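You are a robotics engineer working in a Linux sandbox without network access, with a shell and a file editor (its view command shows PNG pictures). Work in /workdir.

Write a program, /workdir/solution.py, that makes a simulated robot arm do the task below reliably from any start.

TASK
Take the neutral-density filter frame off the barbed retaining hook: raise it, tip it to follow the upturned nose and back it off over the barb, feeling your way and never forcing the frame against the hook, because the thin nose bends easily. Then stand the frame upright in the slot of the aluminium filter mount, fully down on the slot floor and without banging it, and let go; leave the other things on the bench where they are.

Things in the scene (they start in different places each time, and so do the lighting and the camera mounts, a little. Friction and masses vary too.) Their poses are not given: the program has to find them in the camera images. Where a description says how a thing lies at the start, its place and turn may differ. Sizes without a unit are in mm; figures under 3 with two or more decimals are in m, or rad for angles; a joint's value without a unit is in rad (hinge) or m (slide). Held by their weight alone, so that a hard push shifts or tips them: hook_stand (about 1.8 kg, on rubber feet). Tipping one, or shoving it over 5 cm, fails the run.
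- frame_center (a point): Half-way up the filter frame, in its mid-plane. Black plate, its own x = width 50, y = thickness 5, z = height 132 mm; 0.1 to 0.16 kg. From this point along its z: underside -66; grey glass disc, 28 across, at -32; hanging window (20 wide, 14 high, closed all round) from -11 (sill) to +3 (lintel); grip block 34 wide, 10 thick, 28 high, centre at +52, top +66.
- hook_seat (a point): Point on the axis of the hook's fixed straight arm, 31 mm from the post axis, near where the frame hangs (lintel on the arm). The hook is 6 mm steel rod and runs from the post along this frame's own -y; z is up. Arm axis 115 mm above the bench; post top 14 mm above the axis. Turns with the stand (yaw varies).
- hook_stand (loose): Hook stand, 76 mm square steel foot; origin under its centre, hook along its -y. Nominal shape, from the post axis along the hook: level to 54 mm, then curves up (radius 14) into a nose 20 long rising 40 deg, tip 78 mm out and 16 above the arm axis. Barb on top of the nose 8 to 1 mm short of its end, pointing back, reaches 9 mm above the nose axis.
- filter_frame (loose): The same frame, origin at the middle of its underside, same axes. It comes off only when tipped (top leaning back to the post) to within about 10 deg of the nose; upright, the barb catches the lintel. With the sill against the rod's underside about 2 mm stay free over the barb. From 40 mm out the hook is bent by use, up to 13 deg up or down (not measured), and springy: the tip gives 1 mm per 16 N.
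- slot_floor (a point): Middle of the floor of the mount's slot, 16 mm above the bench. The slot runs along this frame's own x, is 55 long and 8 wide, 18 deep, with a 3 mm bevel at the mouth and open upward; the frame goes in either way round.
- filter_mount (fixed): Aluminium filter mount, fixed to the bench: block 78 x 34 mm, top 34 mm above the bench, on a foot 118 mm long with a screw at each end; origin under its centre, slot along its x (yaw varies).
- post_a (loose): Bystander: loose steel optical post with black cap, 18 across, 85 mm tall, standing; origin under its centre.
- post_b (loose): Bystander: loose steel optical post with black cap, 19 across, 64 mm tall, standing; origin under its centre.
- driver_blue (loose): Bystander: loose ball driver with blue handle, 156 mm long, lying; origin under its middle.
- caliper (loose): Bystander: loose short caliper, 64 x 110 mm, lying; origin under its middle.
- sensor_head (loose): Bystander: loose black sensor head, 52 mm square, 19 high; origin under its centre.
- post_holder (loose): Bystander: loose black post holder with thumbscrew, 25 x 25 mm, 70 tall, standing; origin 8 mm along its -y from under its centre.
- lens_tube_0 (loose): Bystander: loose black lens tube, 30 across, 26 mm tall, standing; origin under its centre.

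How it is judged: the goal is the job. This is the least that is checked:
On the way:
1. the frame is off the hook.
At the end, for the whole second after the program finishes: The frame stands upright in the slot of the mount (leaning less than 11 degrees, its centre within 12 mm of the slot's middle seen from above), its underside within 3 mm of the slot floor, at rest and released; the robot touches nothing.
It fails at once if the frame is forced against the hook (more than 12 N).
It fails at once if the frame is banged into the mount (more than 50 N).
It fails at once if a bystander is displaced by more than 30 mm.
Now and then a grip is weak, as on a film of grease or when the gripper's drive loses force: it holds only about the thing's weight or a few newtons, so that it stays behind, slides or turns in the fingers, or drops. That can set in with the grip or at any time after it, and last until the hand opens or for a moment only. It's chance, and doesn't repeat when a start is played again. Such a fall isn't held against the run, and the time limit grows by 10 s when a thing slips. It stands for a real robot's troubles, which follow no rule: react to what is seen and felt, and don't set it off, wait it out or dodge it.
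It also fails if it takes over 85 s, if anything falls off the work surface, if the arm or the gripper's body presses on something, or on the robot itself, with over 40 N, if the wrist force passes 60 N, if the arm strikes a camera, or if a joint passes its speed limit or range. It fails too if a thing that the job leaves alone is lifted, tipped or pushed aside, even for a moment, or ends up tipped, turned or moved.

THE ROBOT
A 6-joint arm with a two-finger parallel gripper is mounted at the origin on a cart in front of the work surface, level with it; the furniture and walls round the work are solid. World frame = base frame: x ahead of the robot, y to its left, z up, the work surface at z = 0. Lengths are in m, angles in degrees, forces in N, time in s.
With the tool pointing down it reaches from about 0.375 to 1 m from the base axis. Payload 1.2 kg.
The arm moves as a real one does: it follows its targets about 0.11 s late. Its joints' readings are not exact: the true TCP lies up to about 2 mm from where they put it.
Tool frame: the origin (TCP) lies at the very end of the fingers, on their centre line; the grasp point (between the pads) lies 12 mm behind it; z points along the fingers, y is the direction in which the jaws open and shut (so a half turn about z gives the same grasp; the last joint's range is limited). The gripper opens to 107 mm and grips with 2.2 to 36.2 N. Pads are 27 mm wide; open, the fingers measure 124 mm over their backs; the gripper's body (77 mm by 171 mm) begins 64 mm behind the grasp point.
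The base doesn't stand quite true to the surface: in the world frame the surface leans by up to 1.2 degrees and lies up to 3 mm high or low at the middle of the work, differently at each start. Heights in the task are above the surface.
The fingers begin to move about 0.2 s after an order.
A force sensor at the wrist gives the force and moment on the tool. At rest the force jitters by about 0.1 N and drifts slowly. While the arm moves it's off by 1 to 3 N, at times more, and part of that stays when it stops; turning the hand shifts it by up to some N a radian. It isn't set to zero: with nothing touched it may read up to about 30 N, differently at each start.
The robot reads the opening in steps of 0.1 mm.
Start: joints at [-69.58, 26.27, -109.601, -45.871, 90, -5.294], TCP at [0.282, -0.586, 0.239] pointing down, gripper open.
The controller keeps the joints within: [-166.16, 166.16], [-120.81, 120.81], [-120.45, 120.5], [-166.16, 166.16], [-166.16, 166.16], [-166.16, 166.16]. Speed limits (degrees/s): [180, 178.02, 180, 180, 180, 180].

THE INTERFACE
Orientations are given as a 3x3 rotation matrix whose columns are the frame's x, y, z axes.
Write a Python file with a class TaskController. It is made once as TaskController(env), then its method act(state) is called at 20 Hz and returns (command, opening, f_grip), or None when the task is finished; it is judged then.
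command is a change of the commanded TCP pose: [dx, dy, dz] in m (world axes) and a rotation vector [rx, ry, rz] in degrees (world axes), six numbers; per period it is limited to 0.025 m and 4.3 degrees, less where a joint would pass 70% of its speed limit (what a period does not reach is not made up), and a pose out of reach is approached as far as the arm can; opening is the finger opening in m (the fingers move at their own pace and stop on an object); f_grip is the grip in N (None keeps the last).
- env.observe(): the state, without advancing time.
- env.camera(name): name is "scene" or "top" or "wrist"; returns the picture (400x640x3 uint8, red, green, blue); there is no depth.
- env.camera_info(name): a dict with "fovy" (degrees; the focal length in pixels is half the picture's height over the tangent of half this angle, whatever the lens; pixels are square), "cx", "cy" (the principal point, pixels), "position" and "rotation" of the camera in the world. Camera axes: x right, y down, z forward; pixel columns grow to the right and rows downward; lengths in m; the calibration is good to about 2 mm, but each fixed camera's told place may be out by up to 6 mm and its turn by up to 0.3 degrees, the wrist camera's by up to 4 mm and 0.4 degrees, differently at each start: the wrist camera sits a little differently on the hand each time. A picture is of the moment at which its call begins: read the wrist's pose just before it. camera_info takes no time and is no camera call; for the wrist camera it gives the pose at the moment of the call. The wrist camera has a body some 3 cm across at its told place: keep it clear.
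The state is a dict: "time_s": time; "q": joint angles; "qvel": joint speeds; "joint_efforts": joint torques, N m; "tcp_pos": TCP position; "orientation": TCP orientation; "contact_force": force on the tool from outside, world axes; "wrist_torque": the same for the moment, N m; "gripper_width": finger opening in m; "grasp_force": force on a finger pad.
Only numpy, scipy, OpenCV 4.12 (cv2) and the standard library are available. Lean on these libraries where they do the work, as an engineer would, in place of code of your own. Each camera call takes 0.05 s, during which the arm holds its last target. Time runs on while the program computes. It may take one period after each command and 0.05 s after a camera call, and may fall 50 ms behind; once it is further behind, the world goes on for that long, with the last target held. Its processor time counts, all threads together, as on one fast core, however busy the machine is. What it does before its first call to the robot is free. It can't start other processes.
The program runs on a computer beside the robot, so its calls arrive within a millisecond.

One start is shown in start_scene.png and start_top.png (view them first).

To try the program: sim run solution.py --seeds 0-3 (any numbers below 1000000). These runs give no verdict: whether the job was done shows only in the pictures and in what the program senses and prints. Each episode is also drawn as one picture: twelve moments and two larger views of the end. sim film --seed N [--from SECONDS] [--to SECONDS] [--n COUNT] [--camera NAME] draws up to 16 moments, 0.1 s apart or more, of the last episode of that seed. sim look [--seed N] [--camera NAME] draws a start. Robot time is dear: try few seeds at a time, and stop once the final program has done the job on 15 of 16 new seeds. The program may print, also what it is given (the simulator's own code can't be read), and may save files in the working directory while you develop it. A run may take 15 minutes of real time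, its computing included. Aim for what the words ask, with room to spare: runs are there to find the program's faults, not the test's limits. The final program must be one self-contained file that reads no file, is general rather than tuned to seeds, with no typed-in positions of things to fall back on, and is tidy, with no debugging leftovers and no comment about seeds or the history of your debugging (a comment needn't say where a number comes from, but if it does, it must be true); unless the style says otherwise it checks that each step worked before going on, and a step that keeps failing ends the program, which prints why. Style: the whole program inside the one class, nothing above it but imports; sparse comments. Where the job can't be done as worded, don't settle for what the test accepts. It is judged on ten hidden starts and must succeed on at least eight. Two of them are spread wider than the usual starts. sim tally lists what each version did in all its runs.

```bash
cd /workdir; ls -la; sim --help; nproc; python3 -c "import sys; print(sys.version)"
```

View /workdir/start_scene.png

View /workdir/start_top.png

```text
total 788
drwxr-xr-x  3 agent agent   4096 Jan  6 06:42 .
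drwxr-xr-x 23 root  root    4096 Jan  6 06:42 ..
drwxr-xr-x  2 agent agent   4096 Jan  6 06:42 pics
-rw-r--r--  1 agent agent 449735 Jan  1  1970 start_scene.png
-rw-r--r--  1 agent agent 341936 Jan  1  1970 start_top.png
usage: sim [-h] {run,look,film,tally} ...

positional arguments:
  {run,look,film,tally}

options:
  -h, --help            show this help message and exit
4
3.13.15 (main, Aug  5 2026, 12:25:43) [GCC 15.3.0]
```

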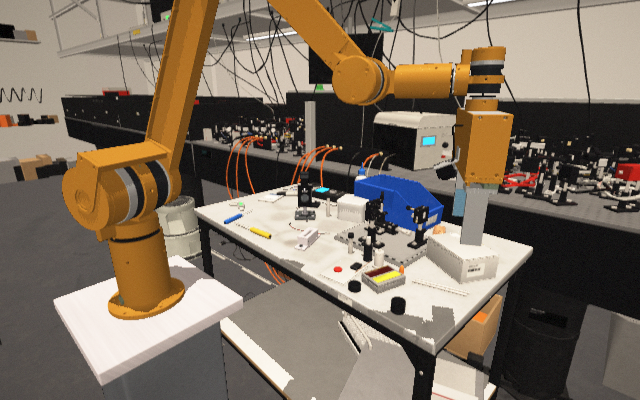

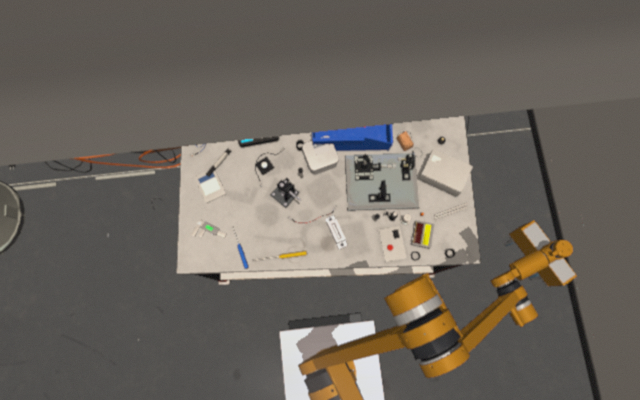

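```bash
cd /workdir; sim run --help; sim look --help; sim film --help; for s in 1 2 3 4 5 6; do sim look --seed $s --camera top; done; sim look --seed 1 --camera wrist; ls pics
```

```text
usage: sim run [-h] [--seeds SEEDS] [--film] program

positional arguments:
  program

options:
  -h, --help     show this help message and exit
  --seeds SEEDS
  --film
usage: sim look [-h] [--seed SEED] [--camera CAMERA]

options:
  -h, --help       show this help message and exit
  --seed SEED
  --camera CAMERA
usage: sim film [-h] [--seed SEED] [--from START] [--to STOP] [--n N]
                [--camera CAMERA]

options:
  -h, --help       show this help message and exit
  --seed SEED
  --from START
  --to STOP
  --n N
  --camera CAMERA
picture: /workdir/pics/look_1.png
picture: /workdir/pics/look_2.png
picture: /workdir/pics/look_3.png
picture: /workdir/pics/look_4.png
picture: /workdir/pics/look_5.png
picture: /workdir/pics/look_6.png
picture: /workdir/pics/look_7.png
look_1.png
look_2.png
look_3.png
look_4.png
look_5.png
look_6.png
look_7.png
```

```bash
cd /workdir; python3 -c "
import cv2,numpy as np
ims=[cv2.imread(f'pics/look_{i}.png') for i in range(1,7)]
print(ims[0].shape)
c=[cv2.resize(i[90:300,150:510],None,fx=2.5,fy=2.5,interpolation=cv2.INTER_CUBIC) for i in ims]
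cv2.imwrite('m.png',np.vstack([np.hstack(c[i:i+2]) for i in (0,2,4)]))"
```

View /workdir/m.png

View /workdir/pics/look_7.png

```text
(400, 640, 3)
```

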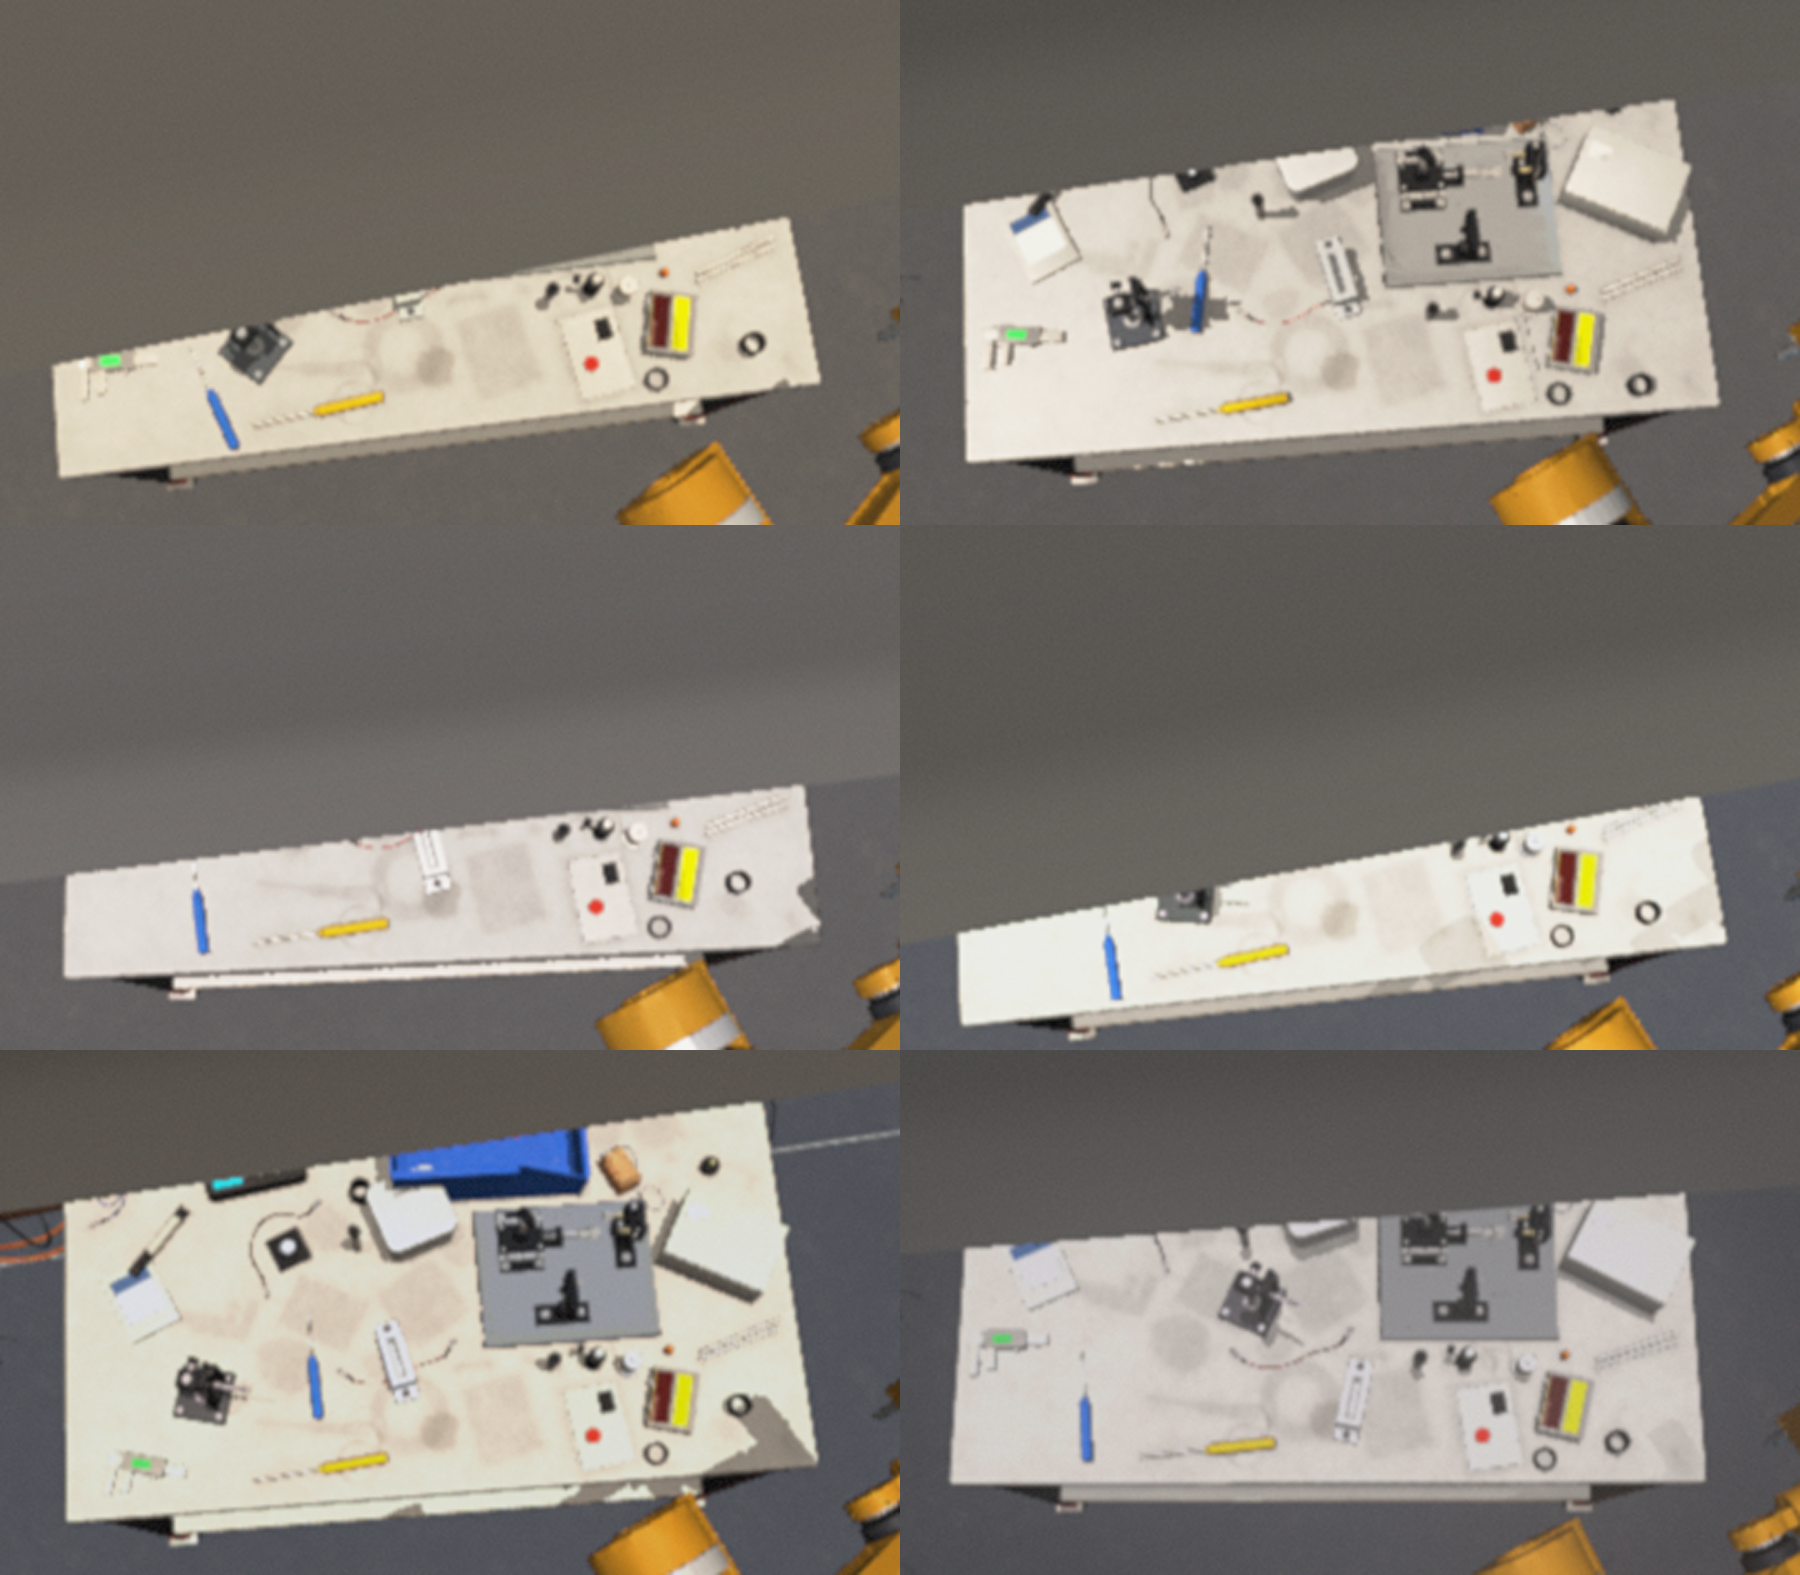

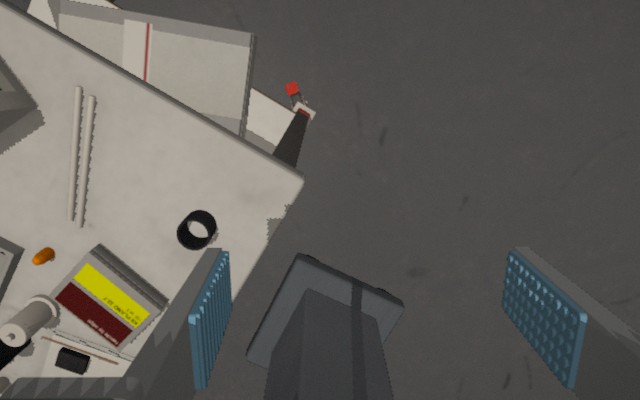

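```bash
cd /workdir; mkdir -p d; cat > p0.py <<'E'
import numpy as np, cv2
np.set_printoptions(precision=4,suppress=True)
class TaskController:
    def __init__(s,env):
        s.env=env
        st=env.observe(); print(st)
        for n in ('scene','top','wrist'):
            print(n,env.camera_info(n))
        c=env.camera_info('wrist'); R=np.array(st['orientation'])
        print(R.T@(np.array(c['position'])-st['tcp_pos']), R.T@np.array(c['rotation']))
        print([a for a in dir(env) if not a.startswith('_')])
    def act(s,st): return None
E
sim run p0.py --seeds 1
```

```text
seed 1: ran (1.3 s)
  peaks (forces smoothed over 0.04 s; joint_speed as a share of its limit): {'wrist_N': 0.01, 'joint_speed': 0.0}
  printed:
    {'time_s': 0.0, 'q': array([ -69.5805,   26.2714, -109.6029,  -45.8393,   89.9999,   -5.294 ]), 'qvel': array([-0.0239,  0.0061, -0.0835, -0.0362,  0.0988,  0.0873]), 'joint_efforts': array([  0.3282, -23.0918,   9.0027,  -1.9559,   0.0198,   0.006 ]), 'tcp_pos': array([ 0.282 , -0.5855,  0.2384]), 'orientation': array([[ 0.4339, -0.901 , -0.0002],
           [-0.901 , -0.4339,  0.0006],
           [-0.0006, -0.0001, -1.    ]]), 'contact_force': array([ 0.883 , -5.7346, -2.5876]), 'wrist_torque': array([0.0211, 0.0084, 0.0017]), 'grasp_force': 0.0, 'gripper_width': 0.10676400000000001}
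    scene {'fovy': 61.398338724640226, 'cx': 315.45738275288284, 'cy': 200.84494040813084, 'position': array([-0.1942, -0.732 ,  0.4471]), 'rotation': array([[ 0.6779, -0.2483,  0.6919],
           [-0.735 , -0.2107,  0.6445],
           [-0.0142, -0.9455, -0.3254]])}
    top {'fovy': 47.185492745508334, 'cx': 318.3037112170341, 'cy': 201.87286571648042, 'position': array([0.2518, 0.0202, 1.5751]), 'rotation': array([[-0.2008, -0.9626,  0.182 ],
           [-0.9796,  0.1978, -0.0347],
           [-0.0026, -0.1853, -0.9827]])}
    wrist {'fovy': 48.95404477265867, 'cx': 312.99441794226334, 'cy': 196.18665571172642, 'position': array([ 0.3375, -0.646 ,  0.3974]), 'rotation': array([[-0.9013, -0.4155, -0.1222],
           [-0.4331,  0.8653,  0.2525],
           [ 0.0008,  0.2805, -0.9599]])}
    [ 0.0785 -0.0238 -0.159 ] [[-0.0008 -0.96   -0.2799]
     [ 1.     -0.0011  0.0006]
     [-0.0009 -0.2799  0.96  ]]
    ['IKError', 'camera', 'camera_info', 'observe']
1 run
```

```bash
cd /workdir; cat > base.txt <<'E'
import numpy as np, cv2, pickle, time
from scipy.spatial.transform import Rotation as Rot
np.set_printoptions(precision=4,suppress=True,linewidth=200)
class Base:
    def __init__(s,env):
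        s.env=env; s.st=env.observe(); s.p=np.array(s.st['tcp_pos']); s.R=np.array(s.st['orientation'])
        s.open=0.107; s.grip=10; s.g=s.run(); s.shots=[]; s.log=[]
        s.id='%08d'%(abs(env.camera_info('top')['position'][0])*1e8%1e8)
    def act(s,st):
        s.st=st; s.log.append((st,s.p.copy(),s.R.copy()))
        try: c=next(s.g)
        except StopIteration:
            pickle.dump((s.shots,s.log),open(f'd/{s.tag}_{s.id}.pk','wb')); print(s.id); return None
        return c,s.open,s.grip
    def step(s,p,R):
        c=np.r_[p-s.p,Rot.from_matrix(R@s.R.T).as_rotvec(degrees=True)]; s.p=np.array(p); s.R=R; return c
    def move(s,p,R,v=0.3,w=55):
        p0,R0=s.p,s.R; rv=Rot.from_matrix(R@R0.T).as_rotvec()
        n=int(max(np.linalg.norm(p-p0)/v,np.degrees(np.linalg.norm(rv))/w,0.2)*1.5*20)+1
        for i in range(1,n+1):
            u=i/n; u=u*u*(3-2*u)
            yield s.step(p0+(p-p0)*u,Rot.from_rotvec(rv*u).as_matrix()@R0)
    def wait(s,n):
        for i in range(n): yield np.zeros(6)
    def shot(s,n='wrist'):
        st=s.env.observe(); c=s.env.camera_info(n); im=s.env.camera(n); s.shots.append((n,c,st,im))
    def down(s,yaw):
        return Rot.from_euler('z',yaw,degrees=True).as_matrix()@np.diag([1.,-1,-1])
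E
cat base.txt > p1.py; cat >> p1.py <<'E'
class TaskController(Base):
    tag='s'
    def run(s):
        s.shot('scene'); s.shot('top')
        yield from s.move(np.array([0.36,-0.45,0.36]),s.down(-45))
        for p,y in (([0.56,-0.05,0.36],0),([0.56,0.2,0.36],0),([0.68,0.1,0.36],0),([0.6,0.15,0.26],0)):
            yield from s.move(np.array(p),s.down(y)); yield from s.wait(8); s.shot()
            print(s.st['time_s'],s.st['q'],s.st['tcp_pos']-s.p,s.st['contact_force'])
            s.open=0.107 if p[1]<0.18 else 0.0
E
sim run p1.py --seeds 1-4
```

```text
seed 1: ran (9.25 s)
  peaks (forces smoothed over 0.04 s; joint_speed as a share of its limit): {'wrist_N': 1.04, 'joint_speed': 0.21}
  printed:
    3.75 [ -11.266     9.0403 -112.3765  -31.4653   90.0071  -11.2405] [-0.0001 -0.0004  0.0002] [ 1.3043 -5.2472 -2.7032]
    5.5 [  13.8481   12.3363 -108.1157  -30.4886   89.9884   13.8611] [-0.     -0.0002  0.0002] [ 1.1082 -5.4163 -2.4911]
    6.75 [  3.3509  21.5801 -94.6821 -26.2997  89.9837   3.3503] [-0.0001 -0.0002  0.0002] [ 1.1887 -5.1312 -2.5258]
    7.9 [   8.4776   21.7597 -112.9432  -44.809    89.9986    8.4579] [0.0003 0.0001 0.0008] [ 1.2131 -5.39   -2.4569]
    25180738
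seed 2: ran (9.25 s)
  peaks (forces smoothed over 0.04 s; joint_speed as a share of its limit): {'wrist_N': 1.05, 'joint_speed': 0.21}
  printed:
    3.75 [ -11.2691    9.0074 -112.3653  -31.4555   90.0064  -11.2437] [-0.0001 -0.0004  0.0006] [-0.354  -2.2745 -8.3539]
    5.5 [  13.8506   12.3047 -108.1044  -30.479    89.9798   13.8648] [-0.     -0.0003  0.0006] [-0.496  -2.2874 -8.609 ]
    6.75 [  3.3512  21.5525 -94.6769 -26.2996  89.9778   3.352 ] [-0.0001 -0.0002  0.0006] [-0.1497 -1.9954 -8.7104]
    7.9 [   8.479    21.7237 -112.943   -44.8063   89.99      8.4596] [0.0003 0.0001 0.0012] [-0.5539 -2.2812 -8.7648]
    20640906
seed 3: ran (9.25 s)
  peaks (forces smoothed over 0.04 s; joint_speed as a share of its limit): {'wrist_N': 1.04, 'joint_speed': 0.21}
  printed:
    3.75 [ -11.2688    9.007  -112.3655  -31.4559   90.0066  -11.2426] [-0.0001 -0.0004  0.0006] [2.5095 0.0406 0.0091]
    5.5 [  13.8501   12.3051 -108.1048  -30.4786   89.9752   13.865 ] [-0.     -0.0003  0.0005] [ 2.5658 -0.0721 -0.1711]
    6.75 [  3.3511  21.5521 -94.6776 -26.2997  89.9752   3.3526] [-0.0001 -0.0002  0.0006] [2.7839 0.2828 0.2282]
    7.9 [   8.4785   21.7229 -112.9437  -44.8058   89.9887    8.46  ] [0.0003 0.0001 0.0012] [ 2.5366 -0.094   0.3896]
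    19572134
seed 4: ran (9.25 s)
  peaks (forces smoothed over 0.04 s; joint_speed as a share of its limit): {'wrist_N': 1.05, 'joint_speed': 0.21}
  printed:
    3.75 [ -11.2841    9.0017 -112.355   -31.4608   90.0088  -11.2589] [ 0.     -0.0006  0.0008] [-6.3691 -0.6374 -1.9878]
    5.5 [  13.8366   12.2938 -108.1029  -30.4859   89.9707   13.8499] [ 0.0001 -0.0004  0.0007] [-6.5632 -0.8291 -1.9802]
    6.75 [  3.3381  21.5442 -94.6724 -26.3084  89.9788   3.3383] [ 0.     -0.0004  0.0007] [-6.6838 -0.6451 -2.2362]
    7.9 [   8.4647   21.7114 -112.9428  -44.8138   89.9861    8.4453] [ 0.0004 -0.0001  0.0014] [-6.3089 -0.3934 -2.274 ]
    24639141
seed 1 drawn, picture: /workdir/pics/film_5_1.png
seed 2 drawn, picture: /workdir/pics/film_5_2.png
seed 3 drawn, picture: /workdir/pics/film_5_3.png
seed 4 drawn, picture: /workdir/pics/film_5_4.png
4 run
```

```bash
cd /workdir; python3 -c "
import cv2,numpy as np,pickle
r=[]
for i in ('25180738','20640906','19572134','24639141'):
    sh,_=pickle.load(open(f'd/s_{i}.pk','rb'))
    r.append(np.hstack([sh[k][3] for k in (2,3,5)]))
cv2.imwrite('m.png',np.vstack(r)[...,::-1])"
```

View /workdir/m.png

View /workdir/pics/film_5_1.png

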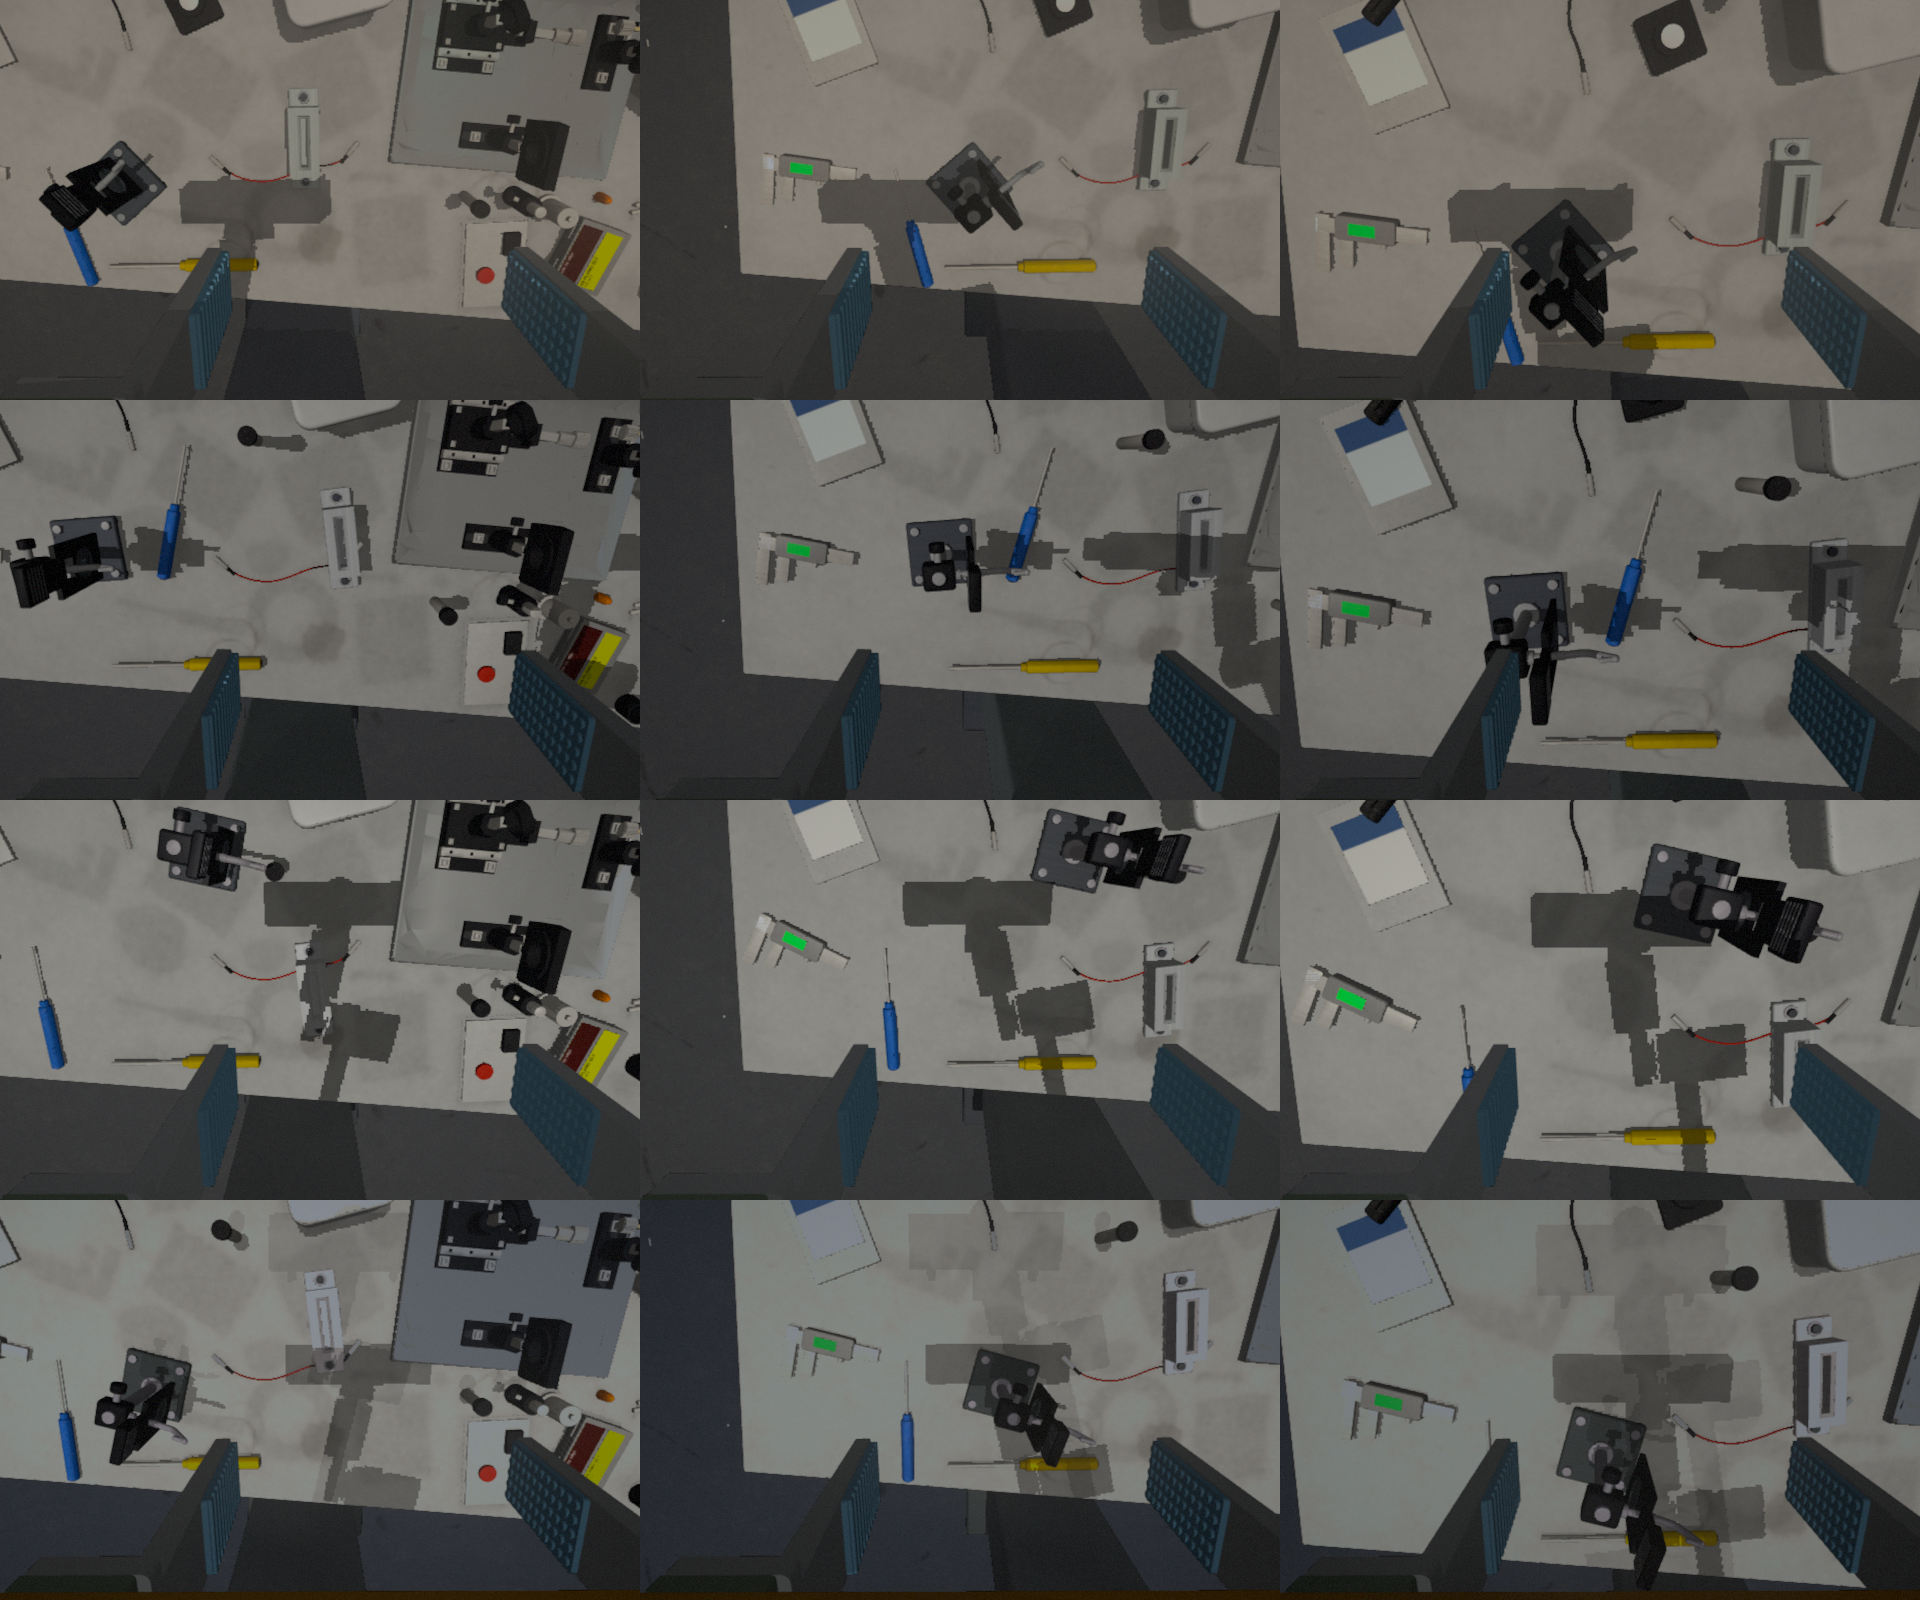

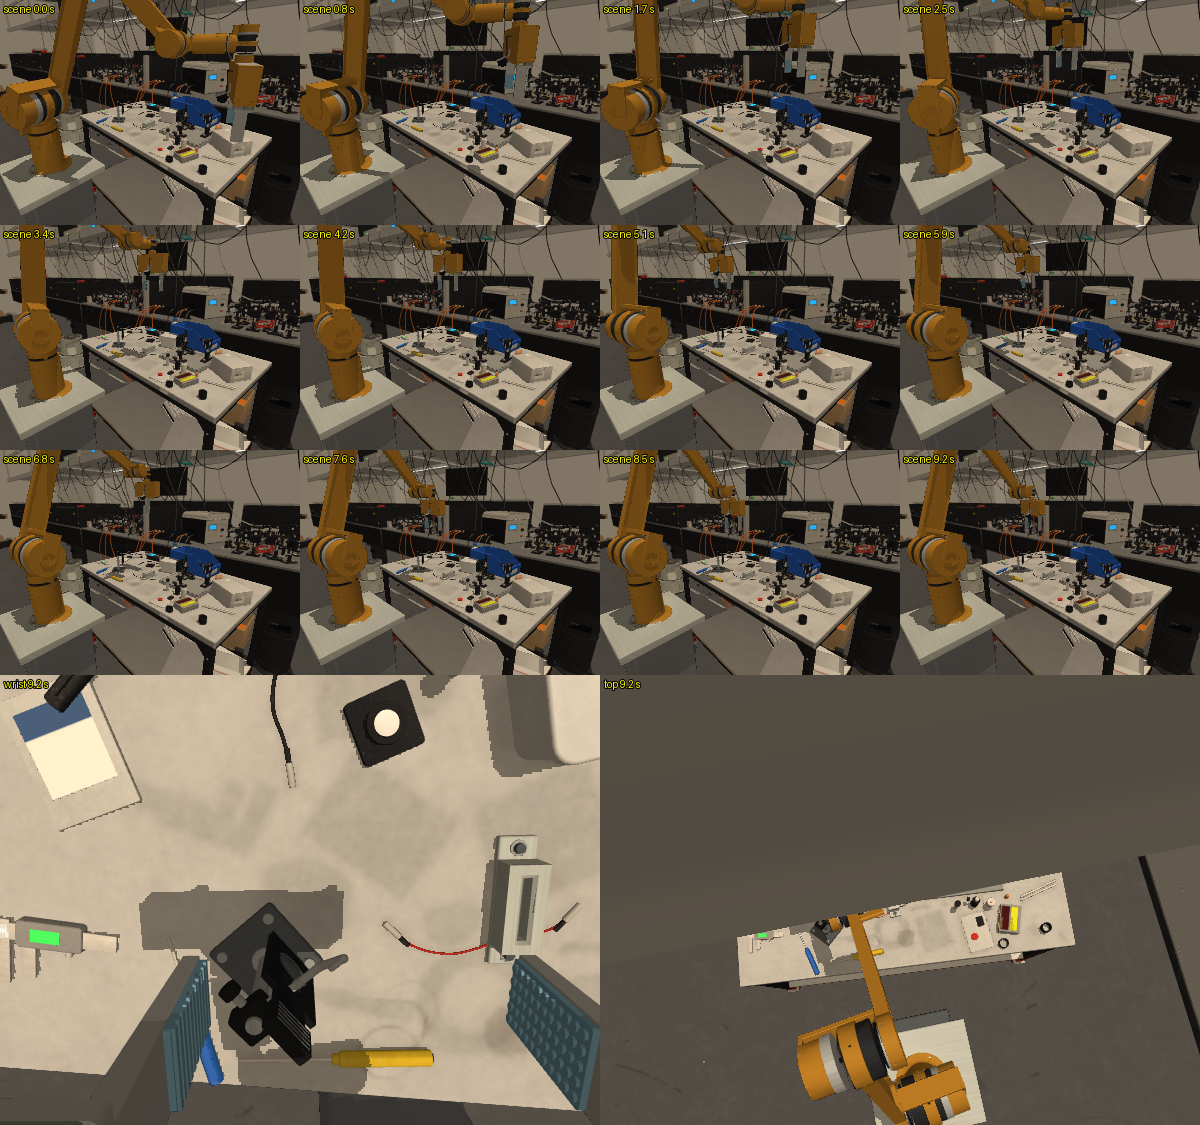

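```bash
cd /workdir; cat > u.py <<'E'
import cv2,numpy as np,pickle
np.set_printoptions(precision=4,suppress=True,linewidth=200)
def K(c):
    f=200/np.tan(np.radians(c['fovy']/2)); return np.array([[f,0,c['cx']],[0,f,c['cy']],[0,0,1]])
def rect(c,im,z,x0=0.35,y0=-0.25,res=0.001,n=(500,700)):
    R=np.array(c['rotation']);t=np.array(c['position'])
    H=K(c)@R.T@np.array([[res,0,x0-t[0]],[0,res,y0-t[1]],[0,0,z-t[2]]])
    return cv2.warpPerspective(im,H,n,flags=cv2.INTER_LINEAR|cv2.WARP_INVERSE_MAP)
def back(c,uv,z):
    d=np.array(c['rotation'])@np.linalg.inv(K(c))@np.r_[uv,1]; t=np.array(c['position']); return t+d*(z-t[2])/d[2]
def gam(im): return (255*(im/255.)**0.6).astype(np.uint8)
E
python3 -c "
from u import *
r=[]
for i in ('25180738','20640906'):
    sh,_=pickle.load(open(f'd/s_{i}.pk','rb'))
    r.append(np.hstack([gam(np.max([rect(s[1],s[3],z) for s in sh[2:]],0)) for z in (0.008,0.034,0.125,0.175)]))
cv2.imwrite('m.png',np.vstack(r)[...,::-1])"
```

View /workdir/m.png

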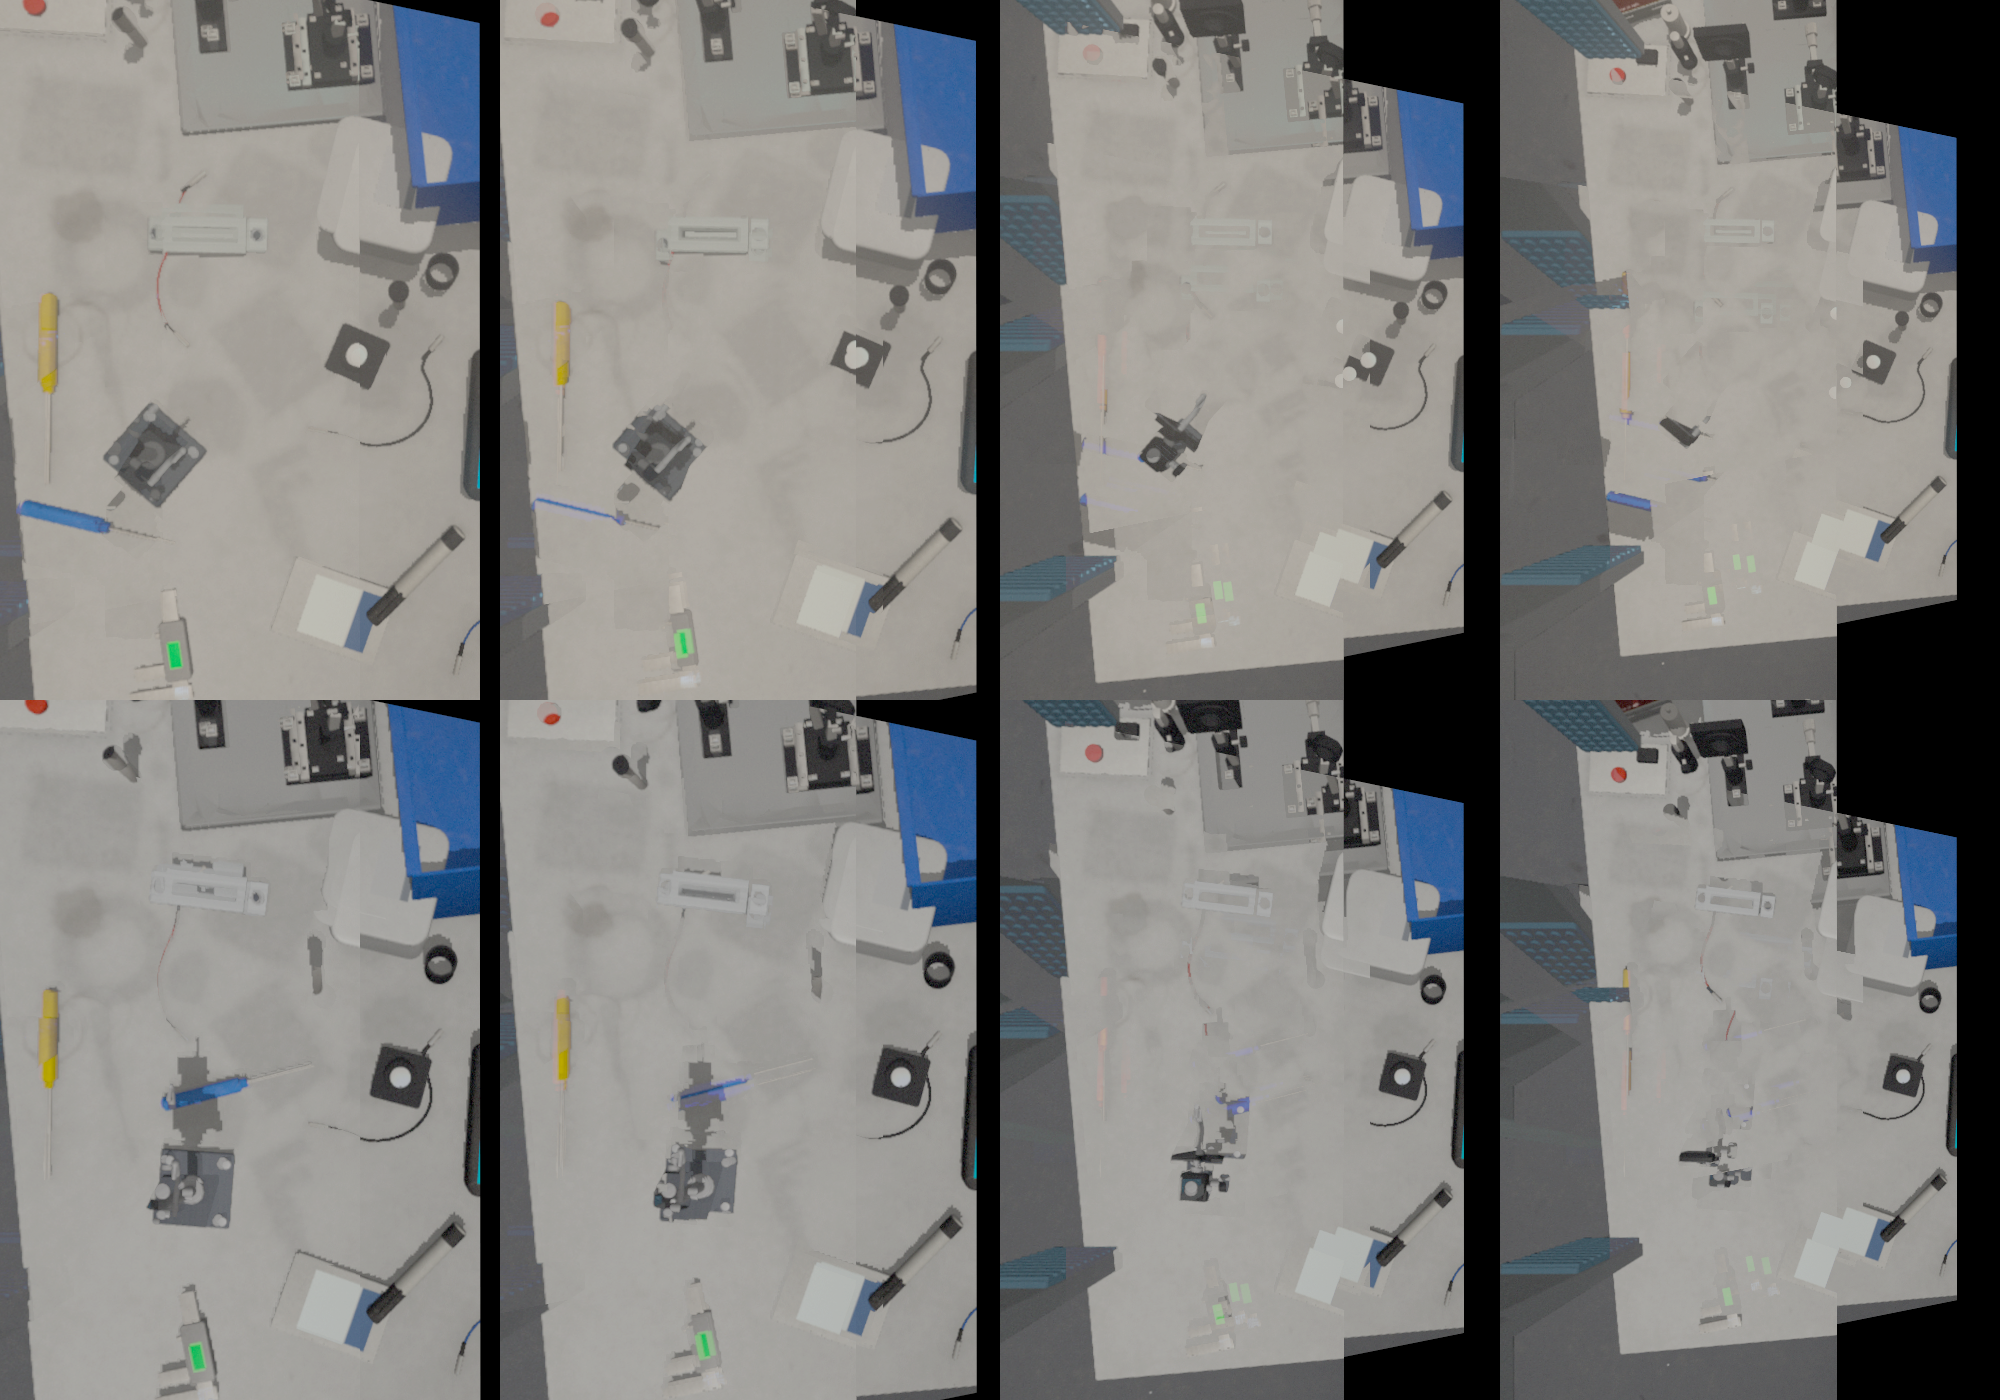

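```bash
cd /workdir; cat > kin.py <<'E'
from u import *
from scipy.optimize import least_squares
_,log=pickle.load(open('d/s_25180738.pk','rb'))
Q=np.radians([l[0]['q'] for l in log]);P=np.array([l[0]['tcp_pos'] for l in log]);RR=np.array([l[0]['orientation'] for l in log])
print(np.degrees(Q[::12]),P[::12])
r=np.cos(Q[:,0])*P[:,0]+np.sin(Q[:,0])*P[:,1]; l=-np.sin(Q[:,0])*P[:,0]+np.cos(Q[:,0])*P[:,1]
print(l[::12])
a=Q[:,1];b=Q[:,1]-Q[:,2]
print(np.degrees(b+Q[:,3])[::12])
A=np.c_[np.ones(len(a)),np.sin(a),np.cos(a),np.sin(b),np.cos(b)]
for y in (r,P[:,2]):
    x=np.linalg.lstsq(A,y)[0];print(x,np.abs(A@x-y).max())
E
python3 kin.py
```

```text
[[ -69.5805   26.2714 -109.6029  -45.8393   89.9999   -5.294 ]
 [ -63.8781   17.8379 -111.3477  -39.3113   89.9996   -9.1624]
 [ -57.0733   10.4102 -110.6731  -31.1418   89.9989  -12.3584]
 [ -47.7734    6.9    -114.982   -31.9137   89.9997  -13.1068]
 [ -29.508     4.9938 -117.1532  -32.236    90.0029  -12.2016]
 [ -14.1876    7.8579 -113.7723  -31.7612   90.0079  -11.2813]
 [ -11.2656    9.0401 -112.3784  -31.4661   90.0066  -11.2412]
 [  -4.212     8.8988 -112.6048  -31.464    90.0062   -4.1984]
 [  11.5199   11.4903 -109.2302  -30.7719   90.0083   11.3716]
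 [  13.8464   12.336  -108.1089  -30.4853   89.9888   13.8606]
 [   5.5255   19.2529  -98.3619  -27.5996   89.9871    5.6524]
 [   3.3611   21.5778  -94.6793  -26.2983   89.9839    3.3503]
 [   7.7493   21.3518 -110.7474  -42.1484   89.9976    7.6686]] [[ 0.282  -0.5855  0.2384]
 [ 0.3211 -0.5186  0.3   ]
 [ 0.3615 -0.4479  0.3601]
 [ 0.4061 -0.3582  0.3603]
 [ 0.4823 -0.2041  0.3607]
 [ 0.546  -0.0762  0.3608]
 [ 0.5599 -0.0504  0.3602]
 [ 0.56    0.0189  0.3597]
 [ 0.5595  0.1753  0.3602]
 [ 0.56    0.1998  0.3602]
 [ 0.6518  0.1232  0.3594]
 [ 0.6799  0.0999  0.3602]
 [ 0.6103  0.1435  0.2746]]
[0.06   0.06   0.06   0.06   0.06   0.06   0.06   0.06   0.06   0.0599 0.0599 0.0599 0.06  ]
[90.035  89.8743 89.9415 89.9682 89.9109 89.8691 89.9524 90.0396 89.9485 89.9596 90.0152 89.9588 89.9509]
[ 0.1093  0.5196  0.0024  0.4135 -0.0247] 0.0008175916382799908
[0.0143 0.0008 0.5201 0.0243 0.3616] 0.0005768697887326701
```

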